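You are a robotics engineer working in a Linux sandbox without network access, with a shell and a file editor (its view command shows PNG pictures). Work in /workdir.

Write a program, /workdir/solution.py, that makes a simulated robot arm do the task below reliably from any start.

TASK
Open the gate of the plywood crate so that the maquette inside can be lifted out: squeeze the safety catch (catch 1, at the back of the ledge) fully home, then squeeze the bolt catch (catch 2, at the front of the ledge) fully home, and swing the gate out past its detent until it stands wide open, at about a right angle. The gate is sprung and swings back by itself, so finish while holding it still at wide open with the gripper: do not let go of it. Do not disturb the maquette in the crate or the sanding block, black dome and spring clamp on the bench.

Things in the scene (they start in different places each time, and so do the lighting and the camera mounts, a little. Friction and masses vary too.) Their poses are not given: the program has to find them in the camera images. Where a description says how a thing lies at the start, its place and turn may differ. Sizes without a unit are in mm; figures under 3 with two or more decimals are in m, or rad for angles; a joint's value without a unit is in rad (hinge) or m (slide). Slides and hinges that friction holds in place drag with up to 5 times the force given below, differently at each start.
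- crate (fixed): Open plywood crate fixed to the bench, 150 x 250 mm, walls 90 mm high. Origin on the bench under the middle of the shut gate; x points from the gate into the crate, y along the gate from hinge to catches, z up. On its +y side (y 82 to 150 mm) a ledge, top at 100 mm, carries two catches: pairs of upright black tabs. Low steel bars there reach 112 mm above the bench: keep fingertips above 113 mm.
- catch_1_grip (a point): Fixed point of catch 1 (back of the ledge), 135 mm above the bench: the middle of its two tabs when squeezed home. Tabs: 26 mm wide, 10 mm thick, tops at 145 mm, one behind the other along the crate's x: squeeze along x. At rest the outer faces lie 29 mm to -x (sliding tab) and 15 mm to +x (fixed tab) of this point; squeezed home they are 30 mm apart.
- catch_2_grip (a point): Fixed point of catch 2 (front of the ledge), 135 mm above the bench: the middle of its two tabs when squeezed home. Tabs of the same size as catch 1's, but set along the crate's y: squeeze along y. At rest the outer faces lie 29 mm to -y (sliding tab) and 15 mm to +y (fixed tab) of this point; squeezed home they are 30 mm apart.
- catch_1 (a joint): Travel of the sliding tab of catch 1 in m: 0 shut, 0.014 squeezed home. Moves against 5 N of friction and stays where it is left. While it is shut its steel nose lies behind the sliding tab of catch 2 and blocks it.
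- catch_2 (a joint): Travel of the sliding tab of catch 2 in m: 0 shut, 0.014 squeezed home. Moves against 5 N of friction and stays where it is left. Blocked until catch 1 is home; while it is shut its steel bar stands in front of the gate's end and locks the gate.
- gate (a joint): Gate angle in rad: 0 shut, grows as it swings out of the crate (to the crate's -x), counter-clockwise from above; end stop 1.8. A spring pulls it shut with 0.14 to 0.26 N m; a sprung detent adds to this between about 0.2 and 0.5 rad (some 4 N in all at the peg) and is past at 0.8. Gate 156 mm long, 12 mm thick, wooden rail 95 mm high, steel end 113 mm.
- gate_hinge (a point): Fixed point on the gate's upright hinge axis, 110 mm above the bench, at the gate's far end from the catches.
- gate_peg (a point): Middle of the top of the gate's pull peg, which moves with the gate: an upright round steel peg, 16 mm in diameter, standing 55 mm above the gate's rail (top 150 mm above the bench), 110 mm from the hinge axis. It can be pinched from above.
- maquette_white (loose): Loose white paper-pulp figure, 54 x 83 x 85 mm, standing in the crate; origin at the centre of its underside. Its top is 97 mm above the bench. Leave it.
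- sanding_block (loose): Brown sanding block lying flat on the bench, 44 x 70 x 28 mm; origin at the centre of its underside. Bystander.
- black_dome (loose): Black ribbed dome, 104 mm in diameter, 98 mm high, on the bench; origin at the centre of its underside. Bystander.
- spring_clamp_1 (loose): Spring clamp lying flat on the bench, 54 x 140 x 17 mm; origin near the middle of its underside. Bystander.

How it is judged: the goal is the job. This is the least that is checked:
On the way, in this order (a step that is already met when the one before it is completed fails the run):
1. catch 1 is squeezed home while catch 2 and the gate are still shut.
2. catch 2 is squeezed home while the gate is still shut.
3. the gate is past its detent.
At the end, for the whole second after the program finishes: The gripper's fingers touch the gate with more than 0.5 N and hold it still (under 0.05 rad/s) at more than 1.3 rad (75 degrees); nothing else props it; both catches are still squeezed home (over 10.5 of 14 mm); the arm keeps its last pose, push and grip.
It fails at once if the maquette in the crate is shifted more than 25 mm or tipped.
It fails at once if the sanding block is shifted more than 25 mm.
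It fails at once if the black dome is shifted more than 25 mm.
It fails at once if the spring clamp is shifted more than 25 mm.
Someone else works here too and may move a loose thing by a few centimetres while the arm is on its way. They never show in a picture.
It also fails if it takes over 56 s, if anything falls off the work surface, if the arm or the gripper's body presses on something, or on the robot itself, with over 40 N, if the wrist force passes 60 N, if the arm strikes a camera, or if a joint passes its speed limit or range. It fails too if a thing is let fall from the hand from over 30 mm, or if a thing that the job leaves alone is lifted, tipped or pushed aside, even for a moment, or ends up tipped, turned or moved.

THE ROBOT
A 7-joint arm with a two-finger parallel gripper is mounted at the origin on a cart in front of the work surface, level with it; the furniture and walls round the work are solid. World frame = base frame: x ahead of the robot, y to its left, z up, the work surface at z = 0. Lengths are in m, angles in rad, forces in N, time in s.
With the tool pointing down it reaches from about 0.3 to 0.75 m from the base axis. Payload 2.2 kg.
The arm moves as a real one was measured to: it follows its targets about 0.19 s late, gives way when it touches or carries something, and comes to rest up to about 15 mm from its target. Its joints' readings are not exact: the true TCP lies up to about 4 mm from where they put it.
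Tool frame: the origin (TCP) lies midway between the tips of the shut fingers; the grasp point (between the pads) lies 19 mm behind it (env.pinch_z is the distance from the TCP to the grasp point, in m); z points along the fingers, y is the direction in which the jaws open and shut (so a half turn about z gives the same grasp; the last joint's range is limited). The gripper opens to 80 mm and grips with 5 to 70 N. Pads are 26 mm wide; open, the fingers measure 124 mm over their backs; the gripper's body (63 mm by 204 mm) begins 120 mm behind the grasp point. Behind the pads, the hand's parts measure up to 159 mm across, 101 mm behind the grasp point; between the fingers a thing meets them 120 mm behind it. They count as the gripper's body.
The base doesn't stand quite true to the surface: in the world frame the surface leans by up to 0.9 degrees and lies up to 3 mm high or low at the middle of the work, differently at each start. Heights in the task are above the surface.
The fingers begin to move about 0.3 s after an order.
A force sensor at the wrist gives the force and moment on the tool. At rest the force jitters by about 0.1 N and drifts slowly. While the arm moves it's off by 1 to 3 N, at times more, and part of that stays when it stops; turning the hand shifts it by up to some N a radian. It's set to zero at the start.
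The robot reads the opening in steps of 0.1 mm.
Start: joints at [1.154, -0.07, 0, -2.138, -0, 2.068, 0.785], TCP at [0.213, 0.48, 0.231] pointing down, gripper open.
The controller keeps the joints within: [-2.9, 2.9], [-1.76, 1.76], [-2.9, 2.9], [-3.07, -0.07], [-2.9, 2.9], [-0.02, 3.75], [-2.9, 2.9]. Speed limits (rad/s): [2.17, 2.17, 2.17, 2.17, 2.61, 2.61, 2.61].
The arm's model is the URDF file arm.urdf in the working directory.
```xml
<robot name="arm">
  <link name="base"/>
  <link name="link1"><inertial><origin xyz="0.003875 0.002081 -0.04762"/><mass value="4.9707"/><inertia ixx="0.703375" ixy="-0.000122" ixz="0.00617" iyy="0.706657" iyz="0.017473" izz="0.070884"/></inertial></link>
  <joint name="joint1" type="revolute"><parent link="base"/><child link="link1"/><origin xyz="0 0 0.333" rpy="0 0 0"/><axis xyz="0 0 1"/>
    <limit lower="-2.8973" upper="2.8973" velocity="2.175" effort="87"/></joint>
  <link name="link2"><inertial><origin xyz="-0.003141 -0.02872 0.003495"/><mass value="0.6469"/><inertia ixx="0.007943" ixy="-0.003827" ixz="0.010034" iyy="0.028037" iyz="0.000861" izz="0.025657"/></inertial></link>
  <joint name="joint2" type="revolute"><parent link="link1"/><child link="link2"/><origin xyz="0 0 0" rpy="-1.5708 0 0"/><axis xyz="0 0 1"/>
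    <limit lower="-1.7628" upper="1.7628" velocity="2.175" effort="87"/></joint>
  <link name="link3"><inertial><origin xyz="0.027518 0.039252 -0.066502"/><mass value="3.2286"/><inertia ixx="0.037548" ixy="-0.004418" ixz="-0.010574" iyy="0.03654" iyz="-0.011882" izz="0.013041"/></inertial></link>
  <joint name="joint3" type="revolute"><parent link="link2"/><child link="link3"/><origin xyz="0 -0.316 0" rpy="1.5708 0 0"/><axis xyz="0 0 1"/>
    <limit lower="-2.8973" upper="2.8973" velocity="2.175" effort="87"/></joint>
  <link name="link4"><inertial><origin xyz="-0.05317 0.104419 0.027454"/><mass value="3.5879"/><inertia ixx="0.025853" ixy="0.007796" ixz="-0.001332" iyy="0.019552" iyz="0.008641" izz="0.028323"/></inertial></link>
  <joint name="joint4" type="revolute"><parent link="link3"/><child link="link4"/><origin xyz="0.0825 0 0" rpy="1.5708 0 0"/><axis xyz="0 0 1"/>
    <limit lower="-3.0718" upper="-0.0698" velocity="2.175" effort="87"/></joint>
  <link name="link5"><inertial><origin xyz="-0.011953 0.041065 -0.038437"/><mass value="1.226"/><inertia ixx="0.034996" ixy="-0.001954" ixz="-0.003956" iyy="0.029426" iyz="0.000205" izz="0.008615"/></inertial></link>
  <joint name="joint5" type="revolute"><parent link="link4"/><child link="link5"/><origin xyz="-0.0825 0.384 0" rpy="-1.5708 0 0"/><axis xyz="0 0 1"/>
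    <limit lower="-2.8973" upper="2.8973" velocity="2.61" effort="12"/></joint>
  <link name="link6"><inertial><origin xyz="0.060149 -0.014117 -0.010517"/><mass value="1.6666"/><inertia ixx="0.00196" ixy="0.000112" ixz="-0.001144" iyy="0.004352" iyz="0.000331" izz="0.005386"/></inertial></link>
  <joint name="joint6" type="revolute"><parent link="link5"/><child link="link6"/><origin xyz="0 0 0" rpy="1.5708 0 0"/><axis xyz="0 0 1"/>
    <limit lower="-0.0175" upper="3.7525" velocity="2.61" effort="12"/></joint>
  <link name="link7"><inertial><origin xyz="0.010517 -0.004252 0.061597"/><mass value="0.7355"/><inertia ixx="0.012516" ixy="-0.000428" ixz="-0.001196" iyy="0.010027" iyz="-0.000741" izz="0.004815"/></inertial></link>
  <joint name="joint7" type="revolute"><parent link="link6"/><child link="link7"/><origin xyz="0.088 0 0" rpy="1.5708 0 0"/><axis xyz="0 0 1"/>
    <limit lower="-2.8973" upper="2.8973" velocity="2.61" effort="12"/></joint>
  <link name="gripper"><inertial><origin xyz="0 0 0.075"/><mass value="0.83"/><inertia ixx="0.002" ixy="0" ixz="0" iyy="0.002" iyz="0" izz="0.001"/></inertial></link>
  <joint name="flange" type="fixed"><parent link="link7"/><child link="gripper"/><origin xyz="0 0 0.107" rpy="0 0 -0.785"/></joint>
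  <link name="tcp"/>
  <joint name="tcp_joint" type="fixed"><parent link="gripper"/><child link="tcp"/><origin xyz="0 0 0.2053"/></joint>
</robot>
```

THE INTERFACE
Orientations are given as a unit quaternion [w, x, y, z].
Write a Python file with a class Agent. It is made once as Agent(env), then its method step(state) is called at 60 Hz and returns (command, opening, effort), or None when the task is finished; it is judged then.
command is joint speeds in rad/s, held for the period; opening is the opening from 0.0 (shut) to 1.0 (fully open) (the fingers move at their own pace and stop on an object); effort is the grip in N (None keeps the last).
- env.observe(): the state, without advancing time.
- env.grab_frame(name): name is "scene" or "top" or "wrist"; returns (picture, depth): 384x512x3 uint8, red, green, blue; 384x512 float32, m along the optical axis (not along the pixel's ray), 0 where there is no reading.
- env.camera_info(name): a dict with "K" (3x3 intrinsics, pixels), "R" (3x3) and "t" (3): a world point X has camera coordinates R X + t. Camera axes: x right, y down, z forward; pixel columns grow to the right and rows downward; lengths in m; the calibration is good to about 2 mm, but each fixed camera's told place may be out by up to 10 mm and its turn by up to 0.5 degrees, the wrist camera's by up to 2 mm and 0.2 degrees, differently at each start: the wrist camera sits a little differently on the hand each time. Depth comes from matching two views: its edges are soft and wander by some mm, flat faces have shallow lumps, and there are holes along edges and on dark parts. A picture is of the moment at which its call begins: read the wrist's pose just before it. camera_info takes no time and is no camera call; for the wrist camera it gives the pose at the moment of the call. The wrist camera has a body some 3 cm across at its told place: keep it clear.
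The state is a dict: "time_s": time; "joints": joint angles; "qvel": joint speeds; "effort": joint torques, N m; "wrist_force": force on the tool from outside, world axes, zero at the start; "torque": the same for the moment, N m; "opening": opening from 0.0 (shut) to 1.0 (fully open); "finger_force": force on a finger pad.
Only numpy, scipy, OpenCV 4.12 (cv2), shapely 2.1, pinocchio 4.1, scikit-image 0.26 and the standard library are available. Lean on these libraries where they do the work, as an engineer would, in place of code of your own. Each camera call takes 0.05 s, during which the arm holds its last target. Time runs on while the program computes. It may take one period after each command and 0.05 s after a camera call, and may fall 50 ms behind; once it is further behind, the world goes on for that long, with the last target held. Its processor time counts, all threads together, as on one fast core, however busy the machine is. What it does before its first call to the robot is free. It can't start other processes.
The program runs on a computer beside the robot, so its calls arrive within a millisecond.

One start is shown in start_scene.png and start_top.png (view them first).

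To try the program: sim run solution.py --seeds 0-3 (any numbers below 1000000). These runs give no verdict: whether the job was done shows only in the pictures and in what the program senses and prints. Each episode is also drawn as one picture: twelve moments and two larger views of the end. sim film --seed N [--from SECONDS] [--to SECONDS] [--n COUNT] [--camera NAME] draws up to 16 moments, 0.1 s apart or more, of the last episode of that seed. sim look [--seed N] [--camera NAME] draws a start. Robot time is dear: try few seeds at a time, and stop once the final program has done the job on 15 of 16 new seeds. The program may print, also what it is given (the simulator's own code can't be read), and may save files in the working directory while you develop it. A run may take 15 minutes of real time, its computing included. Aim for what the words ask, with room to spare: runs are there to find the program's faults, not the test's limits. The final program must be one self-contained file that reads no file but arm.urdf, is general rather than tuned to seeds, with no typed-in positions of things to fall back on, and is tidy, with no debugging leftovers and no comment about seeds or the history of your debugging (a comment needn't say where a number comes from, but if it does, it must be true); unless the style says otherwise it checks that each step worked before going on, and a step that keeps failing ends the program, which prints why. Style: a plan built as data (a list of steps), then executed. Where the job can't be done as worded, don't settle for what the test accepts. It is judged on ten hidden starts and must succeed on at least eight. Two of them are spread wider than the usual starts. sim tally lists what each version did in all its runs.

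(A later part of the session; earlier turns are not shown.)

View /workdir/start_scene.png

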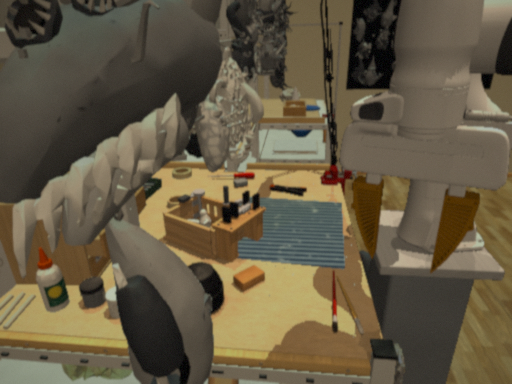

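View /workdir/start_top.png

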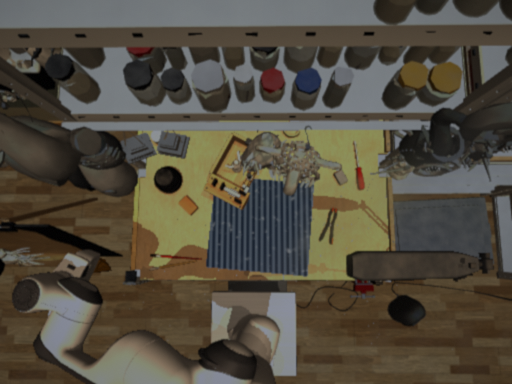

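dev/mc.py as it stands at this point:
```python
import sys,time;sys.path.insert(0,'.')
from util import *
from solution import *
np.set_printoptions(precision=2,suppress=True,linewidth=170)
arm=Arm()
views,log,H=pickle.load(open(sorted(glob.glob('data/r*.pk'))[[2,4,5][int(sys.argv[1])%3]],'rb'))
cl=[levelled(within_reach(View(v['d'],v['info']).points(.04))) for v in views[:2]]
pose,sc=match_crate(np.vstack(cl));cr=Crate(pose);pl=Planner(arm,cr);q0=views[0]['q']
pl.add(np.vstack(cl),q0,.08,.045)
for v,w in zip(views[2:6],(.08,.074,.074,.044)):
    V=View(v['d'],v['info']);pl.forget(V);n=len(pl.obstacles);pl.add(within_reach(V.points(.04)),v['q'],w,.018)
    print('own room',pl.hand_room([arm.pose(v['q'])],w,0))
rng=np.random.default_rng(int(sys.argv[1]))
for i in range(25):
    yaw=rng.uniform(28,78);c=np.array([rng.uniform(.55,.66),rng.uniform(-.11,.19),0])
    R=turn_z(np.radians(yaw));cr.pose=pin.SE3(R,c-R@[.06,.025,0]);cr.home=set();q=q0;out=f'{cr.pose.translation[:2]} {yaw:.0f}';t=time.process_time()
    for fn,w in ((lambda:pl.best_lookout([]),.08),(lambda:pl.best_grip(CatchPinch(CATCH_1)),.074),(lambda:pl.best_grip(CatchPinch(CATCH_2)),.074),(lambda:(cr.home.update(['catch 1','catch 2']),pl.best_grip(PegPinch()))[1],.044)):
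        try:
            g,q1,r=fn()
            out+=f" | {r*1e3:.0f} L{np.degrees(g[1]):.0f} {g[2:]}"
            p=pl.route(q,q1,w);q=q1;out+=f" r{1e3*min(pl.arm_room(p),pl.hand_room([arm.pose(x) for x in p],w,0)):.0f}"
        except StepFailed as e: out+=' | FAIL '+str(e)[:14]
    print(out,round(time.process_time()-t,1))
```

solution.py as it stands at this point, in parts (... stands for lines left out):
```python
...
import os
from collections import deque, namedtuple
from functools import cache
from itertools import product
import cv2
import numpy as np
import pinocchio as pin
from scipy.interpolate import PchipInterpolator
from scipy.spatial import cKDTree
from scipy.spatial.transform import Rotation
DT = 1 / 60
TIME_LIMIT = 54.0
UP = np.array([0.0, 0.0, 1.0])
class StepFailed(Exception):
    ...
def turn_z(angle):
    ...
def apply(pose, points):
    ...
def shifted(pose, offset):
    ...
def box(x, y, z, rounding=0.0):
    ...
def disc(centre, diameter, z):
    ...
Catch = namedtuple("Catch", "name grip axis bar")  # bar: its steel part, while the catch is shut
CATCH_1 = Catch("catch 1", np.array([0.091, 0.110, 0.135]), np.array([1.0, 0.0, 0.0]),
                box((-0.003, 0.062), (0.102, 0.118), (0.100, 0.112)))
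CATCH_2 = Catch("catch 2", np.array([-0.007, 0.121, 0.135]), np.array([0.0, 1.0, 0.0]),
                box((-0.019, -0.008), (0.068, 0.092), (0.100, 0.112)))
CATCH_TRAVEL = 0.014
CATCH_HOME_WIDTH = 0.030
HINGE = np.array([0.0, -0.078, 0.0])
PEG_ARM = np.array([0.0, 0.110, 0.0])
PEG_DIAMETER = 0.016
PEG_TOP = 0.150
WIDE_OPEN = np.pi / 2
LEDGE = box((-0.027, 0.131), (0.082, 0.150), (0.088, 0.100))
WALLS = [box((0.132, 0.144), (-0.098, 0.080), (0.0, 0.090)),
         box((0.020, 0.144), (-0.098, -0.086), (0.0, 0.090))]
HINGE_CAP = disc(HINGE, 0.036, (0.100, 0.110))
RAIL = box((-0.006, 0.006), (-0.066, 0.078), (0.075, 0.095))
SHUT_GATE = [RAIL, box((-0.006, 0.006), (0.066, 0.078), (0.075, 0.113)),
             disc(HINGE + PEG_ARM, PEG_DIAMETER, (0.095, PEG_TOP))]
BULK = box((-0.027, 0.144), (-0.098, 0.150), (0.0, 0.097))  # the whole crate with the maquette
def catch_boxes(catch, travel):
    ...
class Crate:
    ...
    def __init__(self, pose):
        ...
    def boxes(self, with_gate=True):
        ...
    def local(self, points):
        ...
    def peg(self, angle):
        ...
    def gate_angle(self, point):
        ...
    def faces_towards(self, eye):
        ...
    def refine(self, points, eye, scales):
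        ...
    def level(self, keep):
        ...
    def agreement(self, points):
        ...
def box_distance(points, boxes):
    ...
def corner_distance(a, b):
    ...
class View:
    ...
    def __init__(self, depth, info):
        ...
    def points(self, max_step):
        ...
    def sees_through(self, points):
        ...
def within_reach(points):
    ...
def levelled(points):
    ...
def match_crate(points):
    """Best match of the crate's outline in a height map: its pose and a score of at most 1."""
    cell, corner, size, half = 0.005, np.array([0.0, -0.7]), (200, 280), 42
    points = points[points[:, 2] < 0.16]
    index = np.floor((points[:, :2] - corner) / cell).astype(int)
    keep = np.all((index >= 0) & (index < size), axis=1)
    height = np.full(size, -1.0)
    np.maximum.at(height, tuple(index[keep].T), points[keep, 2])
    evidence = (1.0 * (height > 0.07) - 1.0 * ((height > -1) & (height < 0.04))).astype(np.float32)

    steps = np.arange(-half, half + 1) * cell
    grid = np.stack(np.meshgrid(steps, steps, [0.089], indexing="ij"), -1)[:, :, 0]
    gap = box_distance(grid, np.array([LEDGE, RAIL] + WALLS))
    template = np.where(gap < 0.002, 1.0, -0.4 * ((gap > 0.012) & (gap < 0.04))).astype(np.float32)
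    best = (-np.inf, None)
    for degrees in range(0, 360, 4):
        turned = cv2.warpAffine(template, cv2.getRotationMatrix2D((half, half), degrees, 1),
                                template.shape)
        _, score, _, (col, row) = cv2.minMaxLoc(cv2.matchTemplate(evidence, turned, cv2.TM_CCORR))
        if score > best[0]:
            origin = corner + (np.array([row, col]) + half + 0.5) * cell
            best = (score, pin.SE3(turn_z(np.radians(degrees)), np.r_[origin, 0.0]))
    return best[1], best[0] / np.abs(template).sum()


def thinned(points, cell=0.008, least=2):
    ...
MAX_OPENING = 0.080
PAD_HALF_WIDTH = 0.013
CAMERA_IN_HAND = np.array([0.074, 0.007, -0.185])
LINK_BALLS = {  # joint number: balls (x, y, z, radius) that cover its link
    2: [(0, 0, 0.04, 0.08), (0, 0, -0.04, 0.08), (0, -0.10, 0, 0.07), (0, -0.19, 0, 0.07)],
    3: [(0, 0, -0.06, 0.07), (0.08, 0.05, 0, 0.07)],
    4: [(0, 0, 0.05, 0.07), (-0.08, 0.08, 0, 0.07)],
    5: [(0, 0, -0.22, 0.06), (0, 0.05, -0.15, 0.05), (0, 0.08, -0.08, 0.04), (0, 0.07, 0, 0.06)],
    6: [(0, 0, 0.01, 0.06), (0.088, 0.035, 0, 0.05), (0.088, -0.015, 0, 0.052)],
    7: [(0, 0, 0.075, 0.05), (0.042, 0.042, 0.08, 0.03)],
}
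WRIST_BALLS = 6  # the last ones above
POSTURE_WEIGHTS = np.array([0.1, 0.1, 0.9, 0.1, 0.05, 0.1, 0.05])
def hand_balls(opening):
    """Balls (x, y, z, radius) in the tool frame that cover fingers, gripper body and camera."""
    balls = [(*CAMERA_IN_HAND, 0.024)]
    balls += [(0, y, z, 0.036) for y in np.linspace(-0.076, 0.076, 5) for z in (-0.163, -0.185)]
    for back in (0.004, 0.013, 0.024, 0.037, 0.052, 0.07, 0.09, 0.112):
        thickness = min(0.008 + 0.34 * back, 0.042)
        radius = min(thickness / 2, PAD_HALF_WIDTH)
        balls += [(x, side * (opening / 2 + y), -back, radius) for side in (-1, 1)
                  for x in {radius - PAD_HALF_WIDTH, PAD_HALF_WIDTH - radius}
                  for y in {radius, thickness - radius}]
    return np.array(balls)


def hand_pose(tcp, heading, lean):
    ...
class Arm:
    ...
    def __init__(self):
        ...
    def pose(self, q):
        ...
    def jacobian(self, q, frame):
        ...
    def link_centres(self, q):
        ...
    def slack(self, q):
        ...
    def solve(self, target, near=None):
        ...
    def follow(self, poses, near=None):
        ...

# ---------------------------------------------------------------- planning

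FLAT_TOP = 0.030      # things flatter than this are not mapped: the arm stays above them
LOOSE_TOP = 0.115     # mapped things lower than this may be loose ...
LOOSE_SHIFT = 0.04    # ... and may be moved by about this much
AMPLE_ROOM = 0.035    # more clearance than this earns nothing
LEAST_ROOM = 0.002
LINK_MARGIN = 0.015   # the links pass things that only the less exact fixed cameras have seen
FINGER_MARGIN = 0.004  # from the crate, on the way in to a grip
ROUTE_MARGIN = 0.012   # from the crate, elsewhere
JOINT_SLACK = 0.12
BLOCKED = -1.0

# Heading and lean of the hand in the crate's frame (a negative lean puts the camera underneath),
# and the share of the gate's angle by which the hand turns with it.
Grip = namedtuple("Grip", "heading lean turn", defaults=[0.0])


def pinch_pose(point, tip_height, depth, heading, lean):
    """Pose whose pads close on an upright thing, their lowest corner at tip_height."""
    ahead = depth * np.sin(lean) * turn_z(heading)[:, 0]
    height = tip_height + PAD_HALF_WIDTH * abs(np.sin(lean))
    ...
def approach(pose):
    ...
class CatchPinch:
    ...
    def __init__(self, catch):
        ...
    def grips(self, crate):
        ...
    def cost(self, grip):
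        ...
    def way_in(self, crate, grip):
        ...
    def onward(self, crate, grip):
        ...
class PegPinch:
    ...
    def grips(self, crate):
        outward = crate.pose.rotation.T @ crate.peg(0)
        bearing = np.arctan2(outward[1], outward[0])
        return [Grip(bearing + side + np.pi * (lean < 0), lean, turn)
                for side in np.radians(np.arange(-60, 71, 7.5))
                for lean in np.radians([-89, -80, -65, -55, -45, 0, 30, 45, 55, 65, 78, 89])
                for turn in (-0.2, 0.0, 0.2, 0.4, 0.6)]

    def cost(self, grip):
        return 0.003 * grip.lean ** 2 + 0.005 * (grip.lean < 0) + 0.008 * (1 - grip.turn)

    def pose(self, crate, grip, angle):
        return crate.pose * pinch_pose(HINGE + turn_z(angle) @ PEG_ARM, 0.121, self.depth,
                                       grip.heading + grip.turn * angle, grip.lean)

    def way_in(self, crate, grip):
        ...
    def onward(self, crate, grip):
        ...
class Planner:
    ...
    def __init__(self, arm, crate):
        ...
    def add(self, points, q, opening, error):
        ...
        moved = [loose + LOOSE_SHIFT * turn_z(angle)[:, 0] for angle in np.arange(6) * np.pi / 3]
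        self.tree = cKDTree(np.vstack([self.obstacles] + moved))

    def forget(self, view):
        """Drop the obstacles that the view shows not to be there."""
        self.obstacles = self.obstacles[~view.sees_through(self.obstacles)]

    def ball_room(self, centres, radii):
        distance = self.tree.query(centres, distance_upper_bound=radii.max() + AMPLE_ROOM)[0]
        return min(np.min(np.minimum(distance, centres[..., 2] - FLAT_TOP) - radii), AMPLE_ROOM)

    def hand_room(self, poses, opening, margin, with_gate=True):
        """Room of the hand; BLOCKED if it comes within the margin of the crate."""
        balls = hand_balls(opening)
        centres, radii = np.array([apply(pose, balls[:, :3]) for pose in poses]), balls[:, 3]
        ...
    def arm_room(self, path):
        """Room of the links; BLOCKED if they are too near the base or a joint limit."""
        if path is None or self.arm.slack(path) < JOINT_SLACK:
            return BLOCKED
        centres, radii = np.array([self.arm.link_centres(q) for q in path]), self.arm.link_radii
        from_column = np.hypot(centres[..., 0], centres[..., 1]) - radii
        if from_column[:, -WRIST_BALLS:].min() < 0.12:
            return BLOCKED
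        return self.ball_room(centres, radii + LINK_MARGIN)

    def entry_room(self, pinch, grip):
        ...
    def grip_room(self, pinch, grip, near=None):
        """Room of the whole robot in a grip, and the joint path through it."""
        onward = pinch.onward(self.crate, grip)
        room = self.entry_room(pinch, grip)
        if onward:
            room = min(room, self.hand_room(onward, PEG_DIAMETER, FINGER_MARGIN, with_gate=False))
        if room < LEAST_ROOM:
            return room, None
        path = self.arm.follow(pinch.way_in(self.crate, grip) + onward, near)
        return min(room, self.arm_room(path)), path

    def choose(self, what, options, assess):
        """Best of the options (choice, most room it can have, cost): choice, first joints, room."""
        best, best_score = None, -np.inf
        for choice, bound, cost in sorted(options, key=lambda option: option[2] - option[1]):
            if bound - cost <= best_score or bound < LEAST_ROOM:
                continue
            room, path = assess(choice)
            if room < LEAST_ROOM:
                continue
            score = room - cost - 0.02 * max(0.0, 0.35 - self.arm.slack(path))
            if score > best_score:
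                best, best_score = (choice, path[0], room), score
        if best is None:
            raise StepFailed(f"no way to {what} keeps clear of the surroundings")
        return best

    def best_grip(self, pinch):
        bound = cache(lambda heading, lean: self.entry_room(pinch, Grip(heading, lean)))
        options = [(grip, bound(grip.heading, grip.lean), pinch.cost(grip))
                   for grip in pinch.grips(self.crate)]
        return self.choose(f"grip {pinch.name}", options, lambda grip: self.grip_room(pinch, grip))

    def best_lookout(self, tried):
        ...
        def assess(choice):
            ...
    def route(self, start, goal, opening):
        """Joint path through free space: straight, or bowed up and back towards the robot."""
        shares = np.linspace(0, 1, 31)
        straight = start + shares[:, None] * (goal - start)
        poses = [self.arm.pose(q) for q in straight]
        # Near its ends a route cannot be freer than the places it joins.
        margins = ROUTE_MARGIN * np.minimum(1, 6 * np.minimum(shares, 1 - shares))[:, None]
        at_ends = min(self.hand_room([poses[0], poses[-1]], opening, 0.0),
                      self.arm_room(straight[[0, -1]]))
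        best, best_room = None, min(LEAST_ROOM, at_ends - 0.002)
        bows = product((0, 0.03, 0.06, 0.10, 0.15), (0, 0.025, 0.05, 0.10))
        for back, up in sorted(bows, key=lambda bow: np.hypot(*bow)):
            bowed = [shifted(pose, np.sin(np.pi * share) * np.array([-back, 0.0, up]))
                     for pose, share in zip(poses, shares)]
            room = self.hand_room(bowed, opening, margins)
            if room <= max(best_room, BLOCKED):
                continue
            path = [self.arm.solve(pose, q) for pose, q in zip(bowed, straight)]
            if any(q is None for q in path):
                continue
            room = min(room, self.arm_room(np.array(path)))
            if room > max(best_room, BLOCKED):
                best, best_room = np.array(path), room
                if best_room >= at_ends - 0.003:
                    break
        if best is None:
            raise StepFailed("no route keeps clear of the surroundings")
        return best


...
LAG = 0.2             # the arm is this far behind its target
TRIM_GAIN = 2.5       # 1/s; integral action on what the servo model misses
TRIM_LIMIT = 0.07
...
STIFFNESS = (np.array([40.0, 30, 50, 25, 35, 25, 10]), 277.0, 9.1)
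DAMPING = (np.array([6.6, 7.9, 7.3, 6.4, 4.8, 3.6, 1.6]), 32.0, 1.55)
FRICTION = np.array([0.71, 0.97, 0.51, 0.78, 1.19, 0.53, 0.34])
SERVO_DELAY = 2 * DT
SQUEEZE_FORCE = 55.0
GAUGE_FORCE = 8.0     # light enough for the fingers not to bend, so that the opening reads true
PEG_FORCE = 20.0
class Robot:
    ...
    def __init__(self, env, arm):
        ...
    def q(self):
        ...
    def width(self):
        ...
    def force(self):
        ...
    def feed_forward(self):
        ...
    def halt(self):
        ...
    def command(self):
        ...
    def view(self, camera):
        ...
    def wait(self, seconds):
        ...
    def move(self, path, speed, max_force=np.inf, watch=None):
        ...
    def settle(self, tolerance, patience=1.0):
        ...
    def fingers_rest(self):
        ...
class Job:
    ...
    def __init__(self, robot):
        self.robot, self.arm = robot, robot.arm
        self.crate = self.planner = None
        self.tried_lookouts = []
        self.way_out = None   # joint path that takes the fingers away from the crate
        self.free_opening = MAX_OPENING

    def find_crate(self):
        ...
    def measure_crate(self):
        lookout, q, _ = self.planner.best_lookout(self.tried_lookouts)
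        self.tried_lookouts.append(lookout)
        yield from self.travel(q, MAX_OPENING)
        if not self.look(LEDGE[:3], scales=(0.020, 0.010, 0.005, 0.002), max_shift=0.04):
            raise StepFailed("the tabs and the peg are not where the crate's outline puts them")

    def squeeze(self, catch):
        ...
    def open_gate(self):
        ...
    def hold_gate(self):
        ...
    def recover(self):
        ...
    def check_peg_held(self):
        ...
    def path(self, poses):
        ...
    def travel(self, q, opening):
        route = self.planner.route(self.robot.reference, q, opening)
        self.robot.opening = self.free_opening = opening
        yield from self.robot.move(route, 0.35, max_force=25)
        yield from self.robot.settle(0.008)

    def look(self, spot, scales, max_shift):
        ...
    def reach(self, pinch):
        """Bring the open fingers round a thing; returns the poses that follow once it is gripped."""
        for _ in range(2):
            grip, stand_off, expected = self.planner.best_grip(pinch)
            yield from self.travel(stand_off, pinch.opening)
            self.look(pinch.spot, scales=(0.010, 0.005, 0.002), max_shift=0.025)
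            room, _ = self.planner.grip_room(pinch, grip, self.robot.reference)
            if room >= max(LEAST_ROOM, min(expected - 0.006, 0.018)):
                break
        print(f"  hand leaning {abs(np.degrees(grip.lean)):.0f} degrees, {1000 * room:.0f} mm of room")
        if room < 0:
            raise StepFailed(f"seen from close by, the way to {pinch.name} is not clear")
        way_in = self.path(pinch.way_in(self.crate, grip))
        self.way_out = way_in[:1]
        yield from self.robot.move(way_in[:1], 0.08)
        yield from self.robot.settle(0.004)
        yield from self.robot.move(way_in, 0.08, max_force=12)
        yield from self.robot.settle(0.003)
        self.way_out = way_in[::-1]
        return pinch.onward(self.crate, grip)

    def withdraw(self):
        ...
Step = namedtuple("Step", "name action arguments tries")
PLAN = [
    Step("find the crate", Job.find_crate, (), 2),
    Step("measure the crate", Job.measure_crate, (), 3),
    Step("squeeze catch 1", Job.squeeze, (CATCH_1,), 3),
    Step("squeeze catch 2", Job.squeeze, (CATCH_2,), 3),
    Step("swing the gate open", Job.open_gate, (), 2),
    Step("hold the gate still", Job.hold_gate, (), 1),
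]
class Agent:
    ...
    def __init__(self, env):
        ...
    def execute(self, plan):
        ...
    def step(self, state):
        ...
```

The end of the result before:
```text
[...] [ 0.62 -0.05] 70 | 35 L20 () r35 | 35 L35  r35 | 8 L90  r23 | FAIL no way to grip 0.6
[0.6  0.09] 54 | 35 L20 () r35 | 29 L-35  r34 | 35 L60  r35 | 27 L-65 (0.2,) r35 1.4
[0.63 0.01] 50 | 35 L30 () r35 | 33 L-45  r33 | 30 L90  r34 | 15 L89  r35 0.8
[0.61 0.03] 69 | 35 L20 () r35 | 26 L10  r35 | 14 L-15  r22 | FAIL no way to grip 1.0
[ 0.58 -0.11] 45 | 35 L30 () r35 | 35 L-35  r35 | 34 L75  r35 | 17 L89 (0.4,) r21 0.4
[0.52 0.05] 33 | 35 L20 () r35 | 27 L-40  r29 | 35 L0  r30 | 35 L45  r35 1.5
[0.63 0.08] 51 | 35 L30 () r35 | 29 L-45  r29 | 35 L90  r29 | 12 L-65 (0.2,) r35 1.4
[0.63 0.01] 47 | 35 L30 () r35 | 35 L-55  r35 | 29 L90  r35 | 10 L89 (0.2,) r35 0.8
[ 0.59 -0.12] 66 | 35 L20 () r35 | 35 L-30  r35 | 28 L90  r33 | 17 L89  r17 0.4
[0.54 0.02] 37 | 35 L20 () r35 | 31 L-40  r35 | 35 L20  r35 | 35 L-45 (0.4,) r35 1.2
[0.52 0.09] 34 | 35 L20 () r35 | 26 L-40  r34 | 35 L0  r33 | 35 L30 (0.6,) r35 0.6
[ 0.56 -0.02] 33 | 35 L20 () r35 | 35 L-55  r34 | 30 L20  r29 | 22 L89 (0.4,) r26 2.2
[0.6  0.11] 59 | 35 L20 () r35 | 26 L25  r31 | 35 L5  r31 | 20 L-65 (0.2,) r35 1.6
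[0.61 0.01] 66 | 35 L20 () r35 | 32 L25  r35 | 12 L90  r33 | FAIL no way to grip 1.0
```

```bash
cd /workdir; python - <<'E'
s=open('solution.py').read()
def rep(a,b):
    global s
    assert s.count(a)==1,a
    s=s.replace(a,b)
rep('''    def ball_room(self, centres, radii):
        distance = self.tree.query(centres, distance_upper_bound=radii.max() + AMPLE_ROOM)[0]
''','''    def ball_room(self, centres, radii, doubt=0.0):
        farthest = radii.max() + doubt + AMPLE_ROOM
        distance = self.tree.query(centres, distance_upper_bound=farthest)[0] - doubt
''')
rep("radii + LINK_MARGIN)","radii, LINK_MARGIN)")
rep("LINK_MARGIN = 0.015","LINK_MARGIN = 0.010")
rep("(-0.2, 0.0, 0.2, 0.4, 0.6)","(-0.4, -0.2, 0.0, 0.2, 0.4, 0.6)")
open('solution.py','w').write(s)
E
cat > dev/hard.py <<'E'
exec(open('dev/mc.py').read().split('rng=')[0])
import solution;solution.LEAST_ROOM=-.04
for x,y,yaw in [(.6,.11,29),(.62,-.01,58),(.64,.02,77),(.64,-.02,50),(.6,-.01,69),(.6,0,73),(.62,-.05,70),(.61,.03,69),(.61,.01,66),(.628,.035,68),(.65,.03,60)]:
    cr.pose=pin.SE3(turn_z(np.radians(yaw)),np.array([x,y,0]));print(x,y,yaw);cr.home=set()
    for p in(CatchPinch(CATCH_1),CatchPinch(CATCH_2),PegPinch()):
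        if p.name=='the peg':cr.home={'catch 1','catch 2'}
        g,q,r=pl.best_grip(p);_,path=pl.grip_room(p,g);o=[]
        for i,q in enumerate(path):
            b=hand_balls(p.opening if i<5 else .016);c=np.vstack([apply(arm.pose(q),b[:,:3]),arm.link_centres(q)]);rr=np.r_[b[:,3],arm.link_radii+.01]
            d=pl.tree.query(c)[0]-rr;k=d.argmin();o.append((round(d.min()*1e3),i,int(k if k<len(b) else k-len(c)),pl.tree.data[pl.tree.query(c[k])[1]]))
        if r<.012: print('   ',p.name,round(r*1e3),round(np.degrees(g[0])+yaw)%360,round(np.degrees(g[1])),g[2],min(o,key=lambda o:o[0]))
E
for i in 0 2; do OMP_NUM_THREADS=1 python dev/hard.py $i > /tmp/mc$i & done; wait; cat /tmp/mc[02]
```

```text
own room 0.035
own room 0.035
own room 0.035
own room 0.035
0.6 0.11 29
    catch 1 -7 119 -55 0.0 (-7, 1, 9, array([0.63, 0.44, 0.26]))
0.62 -0.01 58
    the peg -6 38 89 0.2 (-6, 4, 9, array([ 0.55, -0.14,  0.16]))
0.64 0.02 77
    catch 2 -6 77 -20 0.0 (-6, 0, -4, array([0.61, 0.17, 0.53]))
    the peg -10 235 -89 0.2 (-10, 2, 3, array([ 0.55, -0.14,  0.16]))
0.64 -0.02 50
    catch 2 10 50 90 0.0 (10, 4, 9, array([ 0.54, -0.13,  0.17]))
    the peg -7 30 89 0.4 (-7, 4, 9, array([ 0.55, -0.14,  0.16]))
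0.6 -0.01 69
    catch 2 10 69 90 0.0 (10, 4, 9, array([ 0.54, -0.13,  0.17]))
    the peg 0 45 89 0.2 (0, 4, 9, array([ 0.55, -0.14,  0.16]))
0.6 0 73
    catch 2 -3 73 -25 0.0 (-3, 4, 9, array([0.59, 0.03, 0.27]))
    the peg -7 53 89 0.2 (-7, 4, 9, array([ 0.55, -0.14,  0.16]))
0.62 -0.05 70
    the peg 11 49 89 0.0 (11, 4, 7, array([ 0.55, -0.14,  0.16]))
0.61 0.03 69
    catch 2 5 69 -15 0.0 (5, 4, 9, array([0.59, 0.03, 0.27]))
    the peg -12 49 89 0.4 (-12, 8, 0, array([ 0.52, -0.2 ,  0.22]))
0.61 0.01 66
    catch 2 9 66 90 0.0 (9, 4, 9, array([ 0.54, -0.13,  0.17]))
    the peg 0 40 89 0.2 (0, 4, 9, array([ 0.54, -0.13,  0.17]))
0.628 0.035 68
    catch 2 -2 68 -10 0.0 (-2, 4, 9, array([0.6 , 0.03, 0.28]))
    the peg -5 42 89 -0.2 (-5, 4, 9, array([ 0.55, -0.11,  0.17]))
0.65 0.03 60
    catch 2 2 60 90 0.0 (2, 3, 9, array([ 0.55, -0.11,  0.17]))
    the peg -5 34 89 -0.2 (-5, 12, 0, array([ 0.52, -0.15,  0.2 ]))
own room 0.035
own room 0.035
own room 0.035
own room 0.022411657189261722
0.6 0.11 29
    catch 1 -2 119 -55 0.0 (-2, 1, 9, array([0.64, 0.44, 0.27]))
0.62 -0.01 58
    the peg -5 38 89 0.4 (-5, 4, 9, array([ 0.55, -0.13,  0.16]))
0.64 0.02 77
    catch 2 4 77 -20 0.0 (4, 0, -4, array([0.62, 0.18, 0.53]))
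    the peg -9 235 -89 0.2 (-9, 2, 3, array([ 0.55, -0.13,  0.16]))
0.64 -0.02 50
    the peg -6 30 89 0.4 (-6, 4, 9, array([ 0.55, -0.13,  0.16]))
0.6 -0.01 69
    catch 2 12 69 90 0.0 (12, 4, 9, array([ 0.54, -0.16,  0.17]))
    the peg -3 45 89 0.2 (-3, 4, 9, array([ 0.54, -0.16,  0.17]))
0.6 0 73
    catch 2 1 73 -25 0.0 (1, 4, 9, array([0.59, 0.03, 0.26]))
    the peg -6 53 89 0.2 (-6, 3, 9, array([ 0.54, -0.16,  0.17]))
0.62 -0.05 70
    catch 2 7 70 90 0.0 (7, 4, 9, array([ 0.54, -0.16,  0.17]))
    the peg -1 49 89 0.0 (-1, 4, 7, array([ 0.54, -0.16,  0.17]))
0.61 0.03 69
    catch 2 11 69 -15 0.0 (11, 4, 9, array([0.59, 0.03, 0.27]))
    the peg -9 49 89 0.0 (-9, 5, 9, array([ 0.55, -0.13,  0.16]))
0.61 0.01 66
    catch 2 2 66 -20 0.0 (2, 4, 9, array([0.6 , 0.03, 0.27]))
    the peg 0 40 89 0.2 (0, 5, 9, array([ 0.54, -0.16,  0.17]))
0.628 0.035 68
    catch 2 4 68 -10 0.0 (4, 4, 9, array([0.6 , 0.03, 0.27]))
    the peg -1 42 89 -0.4 (-1, 4, 10, array([ 0.55, -0.13,  0.16]))
0.65 0.03 60
    catch 2 6 60 90 0.0 (6, 2, 9, array([ 0.54, -0.13,  0.17]))
    the peg -4 34 89 -0.2 (-4, 12, 0, array([ 0.52, -0.17,  0.2 ]))
```

```bash
cd /workdir; python - <<'E'
s=open('solution.py').read()
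def rep(a,b):
    global s
    assert s.count(a)==1,a
    s=s.replace(a,b)
rep("[(0, y, z, 0.036) for y in np.linspace(-0.076, 0.076, 5) for z in (-0.163, -0.185)]","[(0, y, z, 0.0325) for y in np.linspace(-0.075, 0.075, 7) for z in (-0.165, -0.182)]")
rep('''# and the share of the gate's angle by which the hand turns with it.
Grip = namedtuple("Grip", "heading lean turn", defaults=[0.0])''','''# its roll about the fingers, and the share of the gate's angle by which it turns with the gate.
Grip = namedtuple("Grip", "heading lean roll turn", defaults=[0.0, 0.0])''')
rep('''[Grip(bearing + side + np.pi * (lean < 0), lean, turn)
                for side in np.radians(np.arange(-60, 71, 7.5))
                for lean in np.radians([-89, -80, -65, -55, -45, 0, 30, 45, 55, 65, 78, 89])
''','''[Grip(bearing + side + np.pi * (lean < 0), lean, roll, turn)
                for side in np.radians(np.arange(-60, 71, 7.5))
                for lean in np.radians([-89, -80, -65, -55, -45, 0, 30, 45, 55, 65, 78, 89])
                for roll in np.radians([0, 5, 10] if abs(lean) > 1.5 else [0])
''')
rep("return 0.003 * grip.lean ** 2 + 0.005 * (grip.lean < 0) + 0.008 * (1 - grip.turn)","return (0.003 * grip.lean ** 2 + 0.005 * (grip.lean < 0) + 0.05 * grip.roll\n                + 0.008 * (1 - grip.turn))")
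rep('''        return crate.pose * pinch_pose(HINGE + turn_z(angle) @ PEG_ARM, 0.121, self.depth,
                                       grip.heading + grip.turn * angle, grip.lean)
''','''        pose = pinch_pose(HINGE + turn_z(angle) @ PEG_ARM, 0.121, self.depth,
                          grip.heading + grip.turn * angle, grip.lean)
        return crate.pose * pose * pin.SE3(turn_z(grip.roll), np.zeros(3))
''')
rep('''        bound = cache(lambda heading, lean: self.entry_room(pinch, Grip(heading, lean)))
        options = [(grip, bound(grip.heading, grip.lean), pinch.cost(grip))
''','''        bound = cache(lambda grip: self.entry_room(pinch, grip))
        options = [(grip, bound(grip._replace(turn=0.0)), pinch.cost(grip))
''')
rep("LEAST_ROOM = 0.002\n","LEAST_ROOM = 0.001\nDEPTH_NOISE = 0.003   # by which the nearest mapped point stands proud of the real surface\n")
rep("        if room < 0:\n","        if room < -DEPTH_NOISE:\n")
rep('''        if room < LEAST_ROOM:
            return room, None
''','''        if room < -DEPTH_NOISE:
            return room, None
''')
rep('''        if best is None:
            raise StepFailed("no route keeps clear of the surroundings")
        return best
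''','''        return best
''')
rep('''"""Joint path through free space: straight, or bowed up and back towards the robot."""''','''"""Free joint path, straight or bowed up and back towards the robot; None if none."""''')
rep('''        route = self.planner.route(self.robot.reference, q, opening)
        self.robot.opening = self.free_opening = opening
        yield from self.robot.move(route, 0.35, max_force=25)
''','''        """Move through free space: directly, or else by way of the lookout."""
        start, route = self.robot.reference, self.planner.route
        legs = [route(start, q, opening)]
        if legs[0] is None:
            legs = [route(start, self.lookout, opening), route(self.lookout, q, opening)]
        if any(leg is None for leg in legs):
            raise StepFailed("no route keeps clear of the surroundings")
        self.robot.opening = self.free_opening = opening
        for leg in legs:
            yield from self.robot.move(leg, 0.35, max_force=25)
''')
rep('''        lookout, q, _ = self.planner.best_lookout(self.tried_lookouts)
        self.tried_lookouts.append(lookout)
        yield from self.travel(q, MAX_OPENING)
''','''        choice, self.lookout, _ = self.planner.best_lookout(self.tried_lookouts)
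        self.tried_lookouts.append(choice)
        yield from self.travel(self.lookout, MAX_OPENING)
''')
rep("self.crate = self.planner = None","self.crate = self.planner = self.lookout = None")
open('solution.py','w').write(s)
s=open('dev/mc.py').read()
rep('''p=pl.route(q,q1,w);q=q1;''','''lk=q1 if w==.08 else lk;p=pl.route(q,q1,w)
            if p is None:
                a,b=pl.route(q,lk,w),pl.route(lk,q1,w);out+=' VIA'
                if a is None or b is None: q=q1;raise StepFailed('route')
                p=np.vstack([a,b])
            q=q1;''')
rep("{g[2:]}","{np.array(g[2:])}")
open('dev/mc.py','w').write(s)
E
for i in 0 1 2; do OMP_NUM_THREADS=1 python dev/mc.py $i > /tmp/mc$i & done; wait; cat /tmp/mc[012] | sed 's/\[0. 0.\]//g;s/\[\]//'
```

```text
own room 0.035
own room 0.035
own room 0.035
own room 0.035
[ 0.57 -0.16] 60 | 35 L20  r35 | 35 L30  r35 | 32 L65  r34 | 17 L65  r18 0.5
[0.6  0.11] 29 | 35 L30  r35 | FAIL no way to grip | 35 L25  r35 | 35 L-45 [0.  0.2] r35 1.2
[ 0.62 -0.01] 58 | 35 L30  r35 | 35 L25  r35 | 17 L90  r33 | 10 L89 [0.17 0.2 ] r32 1.1
[ 0.65 -0.17] 75 | 35 L40  r35 | FAIL no way to grip | 35 L80  r35 | 35 L89 [ 0.  -0.4] r34 0.4
[0.56 0.04] 71 | 35 L20  r35 | 35 L0  r35 | 35 L-10  r35 | 15 L89 [ 0.  -0.2] VIA r35 1.5
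[ 0.61 -0.  ] 37 | 35 L30  r35 | 35 L-60  r35 | 35 L65  r35 | 16 L89 [0.  0.6] r35 1.3
[ 0.57 -0.16] 43 | 35 L50  r35 | 34 L-75  r35 | 30 L80  r35 | 18 L78  r26 0.5
[0.59 0.03] 34 | 35 L20  r35 | 35 L-55  r35 | 35 L35  r35 | 19 L89  r35 2.2
[0.58 0.12] 59 | 35 L20  r35 | 34 L25  r35 | 35 L5  r35 | 30 L89 [ 0.  -0.2] r35 1.9
[0.64 0.02] 77 | 35 L30  r35 | 35 L15  r35 | FAIL no way to grip | FAIL no way to grip 0.9
[ 0.59 -0.13] 62 | 35 L20  r35 | 35 L35  r35 | 25 L80  r35 | 17 L89  r27 0.5
[ 0.6  -0.08] 64 | 35 L30  r35 | 35 L35  r35 | 24 L90  r35 | 16 L89  r15 0.5
[0.63 0.11] 52 | 35 L30  r35 | 28 L-40  r32 | 35 L85  r32 | 13 L-65  r35 2.0
[ 0.59 -0.07] 46 | 35 L20  r35 | 35 L-35  r33 | 35 L75  r35 | 16 L89 [0.  0.4] r26 0.7
[ 0.58 -0.06] 58 | 35 L20  r35 | 35 L25  r35 | 35 L80  r35 | 16 L89 [0.  0.4] r35 1.4
[0.58 0.01] 73 | 35 L20  r35 | 35 L5  r35 | 14 L-20  r31 | 11 L89 [0.  0.2] VIA r30 1.3
[0.6  0.07] 32 | 35 L30  r35 | 29 L-55  r28 | 35 L30  r29 | 35 L-65 [0.  0.2] r35 1.6
[ 0.62 -0.15] 40 | 35 L40  r34 | 35 L-70  r33 | 17 L90  r23 | 15 L89 [0.  0.4] r20 0.4
[ 0.54 -0.03] 45 | 35 L20  r35 | 35 L25  r35 | 35 L40  r32 | 25 L55 [0.  0.4] r35 2.6
[ 0.58 -0.16] 68 | 35 L20  r35 | 35 L30  r35 | 33 L70  r35 | 18 L78 [ 0.  -0.2] r34 0.5
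[ 0.55 -0.14] 48 | 35 L20  r35 | 35 L-25  r35 | 35 L45  r35 | 17 L65 [0.  0.6] r29 0.6
[0.57 0.03] 57 | 35 L20  r35 | 35 L15  r35 | 35 L55  r33 | 16 L89 [0.  0.4] r35 1.6
[ 0.62 -0.06] 38 | 35 L40  r32 | 35 L-60  r34 | 35 L90  r35 | 15 L89 [0.  0.4] r27 0.6
[0.58 0.11] 33 | 35 L30  r35 | 29 L-50  r32 | 35 L20  r32 | 35 L-45 [0.  0.4] r35 1.2
[ 0.64 -0.02] 50 | 34 L50  r34 | 35 L-45  r32 | 17 L90  r33 | 12 L89 [0.17 0.4 ] r31 1.0
own room 0.035
own room 0.035
own room 0.035
own room 0.035
[ 0.64 -0.13] 54 | 35 L40  r35 | 35 L-60  r35 | 17 L90  r19 | 17 L89 [0.  0.4] r17 0.4
[ 0.59 -0.05] 75 | 35 L20  r35 | 35 L25  r35 | 22 L90  r35 | 13 L89  r17 0.9
[ 0.6  -0.01] 69 | 35 L20  r35 | 35 L15  r35 | 18 L90  r35 | 10 L89 [0.09 0.2 ] r34 1.1
[0.59 0.  ] 29 | 35 L20  r35 | 29 L-65  r35 | 35 L40  r33 | 16 L89 [0.  0.6] r35 2.2
[ 0.61 -0.08] 44 | 35 L30  r35 | 35 L-40  r34 | 35 L90  r35 | 17 L89 [0.  0.4] r19 0.4
[ 0.55 -0.05] 51 | 35 L20  r35 | 35 L25  r35 | 35 L40  r35 | 18 L45 [0.  0.4] r35 2.4
[0.55 0.06] 38 | 35 L20  r35 | 35 L-45  r35 | 35 L5  r35 | 35 L-45 [0.  0.4] r35 1.3
[0.58 0.13] 42 | 35 L20  r35 | 29 L-40  r35 | 35 L15  r35 | 35 L45 [ 0.  -0.2] r34 1.0
[ 0.64 -0.01] 76 | 35 L40  r34 | 35 L25  r32 | FAIL no way to grip | FAIL no way to grip 1.0
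[0.54 0.12] 42 | 35 L20  r35 | 30 L-35  r35 | 35 L0  r35 | 35 L30 [0.  0.4] r35 0.5
[0.55 0.01] 54 | 35 L20  r35 | 35 L10  r35 | 35 L15  r35 | 17 L89 [0.  0.4] r35 2.3
[0.62 0.1 ] 67 | 35 L20  r35 | 35 L25  r35 | 25 L5  r25 | 5 L-65 [0.  0.2] r25 1.5
[ 0.57 -0.02] 30 | 35 L20  r35 | 35 L-60  r35 | 35 L40  r35 | 23 L89 [0.  0.4] r35 2.4
[0.58 0.09] 31 | 35 L30  r35 | 35 L-55  r35 | 35 L20  r35 | 35 L-45 [0.  0.4] r35 1.1
[0.57 0.08] 58 | 35 L20  r35 | 35 L20  r35 | 35 L0  r35 | 29 L-65  r35 1.9
[0.59 0.05] 53 | 35 L20  r35 | 35 L30  r35 | 35 L55  r34 | 19 L89 [ 0.  -0.2] r35 1.6
[0.61 0.04] 35 | 35 L30  r35 | 35 L-60  r35 | 35 L40  r32 | 20 L89  r35 1.9
[0.57 0.07] 67 | 35 L20  r35 | 35 L10  r35 | 35 L-10  r35 | 18 L89 [ 0.  -0.2] r35 1.6
[0.53 0.09] 38 | 35 L20  r35 | 35 L-35  r35 | 35 L0  r34 | 35 L30 [0.  0.4] r35 0.7
[ 0.65 -0.03] 71 | 35 L40  r25 | 35 L35  r32 | FAIL no way to grip | FAIL no way to grip 0.7
[0.52 0.03] 42 | 35 L20  r35 | 35 L20  r35 | 35 L0  r35 | 35 L-45 [0.  0.4] r35 1.6
[ 0.64 -0.09] 64 | 35 L30  r35 | 35 L-35  r33 | 17 L90  r19 | 16 L89 [0.  0.2] r14 0.4
[0.59 0.07] 39 | 35 L20  r35 | 35 L-50  r35 | 35 L30  r35 | 35 L89 [ 0.  -0.2] r35 1.9
[ 0.58 -0.03] 76 | 35 L20  r35 | 35 L20  r35 | 23 L90  r35 | 16 L89  r33 1.2
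[0.6 0. ] 73 | 35 L20  r35 | 35 L10  r35 | 10 L-25  r14 | 11 L89 [0.17 0.2 ] VIA r17 1.2
own room 0.035
own room 0.035
own room 0.035
own room 0.022411657189261722
[0.55 0.08] 41 | 35 L20  r35 | 24 L-35  r22 | 35 L5  r24 | 35 L-45 [0.  0.4] r35 1.3
[0.58 0.06] 33 | 35 L20  r35 | 31 L-55  r34 | 35 L30  r35 | 34 L-45  r35 1.8
[ 0.52 -0.08] 37 | 35 L20  r35 | 35 L-25  r35 | 35 L35  r33 | 35 L55 [0.  0.6] r35 0.8
[ 0.6  -0.13] 61 | 35 L20  r33 | 35 L-35  r34 | 22 L90  r34 | 17 L89  r18 0.5
[ 0.6  -0.05] 50 | 35 L20  r35 | 35 L30  r35 | 35 L90  r35 | 16 L89 [0.  0.4] r35 0.8
[0.65 0.03] 60 | 35 L30  r35 | 27 L35  r35 | 12 L90  r19 | 2 L-89 [0.09 0.2 ] r12 1.3
[ 0.55 -0.07] 48 | 35 L20  r35 | 35 L30  r35 | 35 L45  r35 | 24 L55 [0.  0.2] r35 2.2
[0.63 0.06] 54 | 35 L30  r35 | 26 L-40  r27 | 35 L90  r27 | 16 L89 [ 0.  -0.2] r35 1.4
[ 0.63 -0.03] 44 | 35 L40  r35 | 35 L-50  r32 | 34 L90  r35 | 16 L89 [0.  0.4] r35 0.7
[ 0.56 -0.14] 63 | 35 L20  r35 | 35 L25  r35 | 35 L60  r34 | 19 L89 [0.  0.2] r23 0.5
[0.62 0.04] 38 | 35 L30  r35 | 35 L-55  r35 | 35 L50  r35 | 17 L89 [0.  0.2] r35 1.8
[ 0.62 -0.05] 70 | 35 L20  r35 | 35 L35  r35 | 13 L90  r23 | 4 L89  r13 0.7
[0.6  0.09] 54 | 35 L20  r35 | 29 L-35  r34 | 34 L55  r33 | 27 L-65 [0.  0.2] r33 1.8
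[0.63 0.01] 50 | 35 L30  r35 | 33 L-45  r35 | 34 L90  r35 | 15 L89 [0.  0.2] r35 1.0
[0.61 0.03] 69 | 35 L20  r35 | 26 L10  r35 | 18 L-15  r24 | 10 L89 [ 0.17 -0.4 ] VIA r23 1.5
[ 0.58 -0.11] 45 | 35 L30  r35 | 35 L-30  r34 | 34 L75  r33 | 17 L89 [0.  0.4] r21 0.5
[0.52 0.05] 33 | 35 L20  r35 | 27 L-40  r33 | 35 L0  r34 | 35 L45  r32 1.7
[0.63 0.08] 51 | 35 L30  r35 | 29 L-45  r33 | 34 L85  r34 | 26 L89 [ 0.17 -0.2 ] r35 1.8
[0.63 0.01] 47 | 35 L30  r35 | 35 L-50  r35 | 33 L90  r35 | 15 L89 [0.  0.2] r35 0.9
[ 0.59 -0.12] 66 | 35 L20  r35 | 35 L-25  r35 | 28 L90  r35 | 17 L89  r17 0.6
[0.54 0.02] 37 | 35 L20  r35 | 31 L-40  r35 | 35 L15  r33 | 35 L-45 [0.  0.4] r35 1.4
[0.52 0.09] 34 | 35 L20  r35 | 26 L-35  r26 | 35 L0  r26 | 35 L30 [0.  0.6] r35 0.6
[ 0.56 -0.02] 33 | 35 L20  r35 | 35 L-55  r35 | 35 L20  r33 | 22 L89 [0.  0.4] r30 2.8
[0.6  0.11] 59 | 35 L20  r35 | 26 L25  r35 | 35 L0  r35 | 26 L89 [ 0.  -0.4] r33 2.0
[0.61 0.01] 66 | 35 L20  r35 | 32 L25  r35 | 16 L90  r35 | 4 L89 [0.  0.2] r33 1.3
```

```bash
cd /workdir; sed -i 's/^for x,y,yaw in .*/for x,y,yaw in [(.57,-.16,60),(.61,0,37),(.59,-.07,46),(.55,-.05,51),(.56,.04,71)]:/;s/r<.012/r<.03/' dev/hard.py; OMP_NUM_THREADS=1 python dev/hard.py 0; cat solution.py dev/tail.py > dbg.py; sim run dbg.py --seeds 11-14 | grep -v drawn; python dev/audit.py -4
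```

View /workdir/m.png

```text
own room 0.035
own room 0.035
own room 0.035
own room 0.035
0.57 -0.16 60
seed 11: ran (37.83 s, 1.07 s of it while the program computed)
  peaks (forces smoothed over 0.04 s; joint_speed as a share of its limit): {'wrist_N': 17.02, 'joint_speed': 0.65}
  printed:
      0.0 s  find the crate
      0.1 s  measure the crate
        [ 0. 20.] () 35
       fit 986 0.99 shift [ 2.6 -6.4 -5.2] [-0.5  0.3 -2.4] pose [ 0.549 -0.083 -0.004] 41.6
      2.9 s  squeeze catch 1
        [270.  30.] (0.0, 0.0) 35
       fit 1322 0.99 shift [ 6.1  5.  -0.3] [-0.6 -0.4 -0.5] pose [ 0.55  -0.075 -0.005] 41.1
      hand leaning 30 degrees, 35 mm of room
      squeezed to 28.9 mm
     13.3 s  squeeze catch 2
        [360.  45.] (0.0, 0.0) 35
       fit 1701 0.99 shift [-6.7 -3.5 -4.2] [0.4 0.7 0.7] pose [ 0.546 -0.081 -0.01 ] 41.8
      hand leaning 45 degrees, 35 mm of room
      squeezed to 28.9 mm
     24.8 s  swing the gate open
        [-33.  65.] (np.float64(0.0), 0.6) 35
       fit 1490 0.99 shift [3.2 3.5 0.9] [ 0.8 -0.1  0.6] pose [ 0.548 -0.075 -0.009] 42.3
      hand leaning 65 degrees, 34 mm of room
     35.7 s  hold the gate still
      holding the gate at 89 degrees
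     36.4 s  done
    r1799219537030978750
seed 12: ran (37.45 s, 1.35 s of it while the program computed)
  peaks (forces smoothed over 0.04 s; joint_speed as a share of its limit): {'wrist_N': 14.1, 'joint_speed': 0.64}
  printed:
      0.0 s  find the crate
      0.1 s  measure the crate
        [-15.  30.] () 35
       fit 1219 0.98 shift [-6.2 -3.4  0.2] [-0.4 -0.3  0.6] pose [0.613 0.091 0.001] 48.6
      2.4 s  squeeze catch 1
        [ 90. -45.] (0.0, 0.0) 35
       fit 2066 0.98 shift [ 4.3 -0.4  1. ] [-1.3 -0.8  0. ] pose [0.618 0.094 0.003] 48.6
      hand leaning 45 degrees, 35 mm of room
      squeezed to 28.8 mm
     13.0 s  squeeze catch 2
        [360.  55.] (0.0, 0.0) 35
       fit 1521 0.98 shift [-8.3  1.3 -6.4] [0.5 0.8 0.5] pose [ 0.607  0.089 -0.005] 49.2
      hand leaning 55 degrees, 35 mm of room
      squeezed to 28.9 mm
     24.0 s  swing the gate open
        [-16.  89.] (np.float64(0.0), 0.0) 35
       fit 2363 0.98 shift [2.4 6.2 2.2] [ 1.  -0.2  1. ] pose [ 0.607  0.098 -0.004] 50.1
      hand leaning 89 degrees, 32 mm of room
     35.4 s  hold the gate still
      holding the gate at 93 degrees
     36.0 s  done
    r1799219534670087832
seed 13: ran (37.33 s, 1.1 s of it while the program computed)
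  peaks (forces smoothed over 0.04 s; joint_speed as a share of its limit): {'wrist_N': 13.89, 'joint_speed': 0.65}
  printed:
      0.0 s  find the crate
      0.1 s  measure the crate
        [ 0. 20.] () 35
       fit 1058 0.99 shift [-12.7 -12.2   0.1] [0.5 0.4 1.2] pose [ 0.61  -0.019 -0.001] 49.2
      2.7 s  squeeze catch 1
        [270.  30.] (0.0, 0.0) 35
       fit 1409 0.98 shift [ 3.8  5.3 -0.4] [ 0.1 -0.2  0. ] pose [ 0.609 -0.012 -0.001] 49.3
      hand leaning 30 degrees, 35 mm of room
      squeezed to 28.9 mm
     13.1 s  squeeze catch 2
        [360.  80.] (0.0, 0.0) 34
       fit 1688 0.98 shift [-3.1  3.9 -4.4] [2.3 0.5 1.3] pose [ 0.603 -0.01  -0.009] 50.5
      hand leaning 80 degrees, 35 mm of room
      squeezed to 29.1 mm
     24.8 s  swing the gate open
        [-20.  89.] (np.float64(0.0), 0.4) 31
       fit 2483 0.98 shift [1.4 1.9 2.2] [ 2.2 -0.2  0.2] pose [ 0.605 -0.007 -0.006] 50.7
      hand leaning 89 degrees, 23 mm of room
     35.2 s  hold the gate still
      holding the gate at 90 degrees
     35.9 s  done
    r1799219533659380776
seed 14: ran (36.56 s, 1.36 s of it while the program computed)
  peaks (forces smoothed over 0.04 s; joint_speed as a share of its limit): {'wrist_N': 14.37, 'joint_speed': 0.65}
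  printed:
      0.0 s  find the crate
      0.1 s  measure the crate
        [ 0. 20.] () 35
       fit 1029 0.98 shift [-12.7  -2.3  -1.9] [-0.4  0.3 -1.6] pose [ 0.623  0.027 -0.001] 66.4
      2.7 s  squeeze catch 1
        [270.  20.] (0.0, 0.0) 35
       fit 1342 0.99 shift [ 4.4  2.7 -0.2] [-0.7 -0.  -0.4] pose [ 0.622  0.032 -0.001] 66.0
      hand leaning 20 degrees, 35 mm of room
      squeezed to 28.8 mm
     12.7 s  squeeze catch 2
        [360.  90.] (0.0, 0.0) 24
       fit 1610 0.98 shift [-1.5  3.5 -4.8] [1.3 0.6 1.8] pose [ 0.617  0.035 -0.009] 67.9
      hand leaning 90 degrees, 24 mm of room
      squeezed to 29.1 mm
     23.8 s  swing the gate open
        [-26.  89.] (np.float64(0.0), -0.4) 13
       fit 2572 0.98 shift [0.9 0.9 2.3] [ 1.2 -0.2 -0. ] pose [ 0.618  0.037 -0.006] 67.9
      hand leaning 89 degrees, 10 mm of room
     34.5 s  hold the gate still
      holding the gate at 91 degrees
     35.2 s  done
    r1799219532802116628
4 run
116628 room 6 (30.3, np.int64(13)) target in hand [ -4.9   0.  -11.2] [  2.2   1.8 -15.2] [  1.   -0.5 -25.1] endF [-4.1  0.9  3.1] w 13.2 qv 0.002
380776 room 18 (29.3, np.int64(13)) target in hand [ -3.1   0.3 -11.9] [  0.3   1.4 -15.6] [  2.3  -0.  -25.4] endF [-6.1 -1.3 -7.6] w 13.3 qv 0.003
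087832 room 14 (35.2, np.int64(11)) target in hand [  2.7   2.7 -12.3] [ -5.    1.2 -13.3] [  3.3  -2.4 -24.6] endF [-7.  -2.5 -5.3] w 13.2 qv 0.002
978750 room 30 (31.0, np.int64(30)) target in hand [ -4.1  -0.4 -10.9] [ -5.4   2.8 -12.5] [ -9.1   1.2 -23.8] endF [ 2.7  7.1 -4.7] w 13.2 qv 0.002
Traceback (most recent call last):
  File "/workdir/dev/hard.py", line 7, in <module>
    g,q,r=pl.best_grip(p);_,path=pl.grip_room(p,g);o=[]
          ~~~~~~~~~~~~^^^
  File "/workdir/solution.py", line 527, in best_grip
    return self.choose(f"grip {pinch.name}", options, lambda grip: self.grip_room(pinch, grip))
           ~~~~~~~~~~~^^^^^^^^^^^^^^^^^^^^^^^^^^^^^^^^^^^^^^^^^^^^^^^^^^^^^^^^^^^^^^^^^^^^^^^^^
  File "/workdir/solution.py", line 516, in choose
    score = room - cost - 0.02 * max(0.0, 0.35 - self.arm.slack(path))
                                                 ~~~~~~~~~~~~~~^^^^^^
  File "/workdir/solution.py", line 308, in slack
    return min(np.min(q - self.lower), np.min(self.upper - q))
                      ~~^~~~~~~~~~~~
TypeError: unsupported operand type(s) for -: 'NoneType' and 'float'
```

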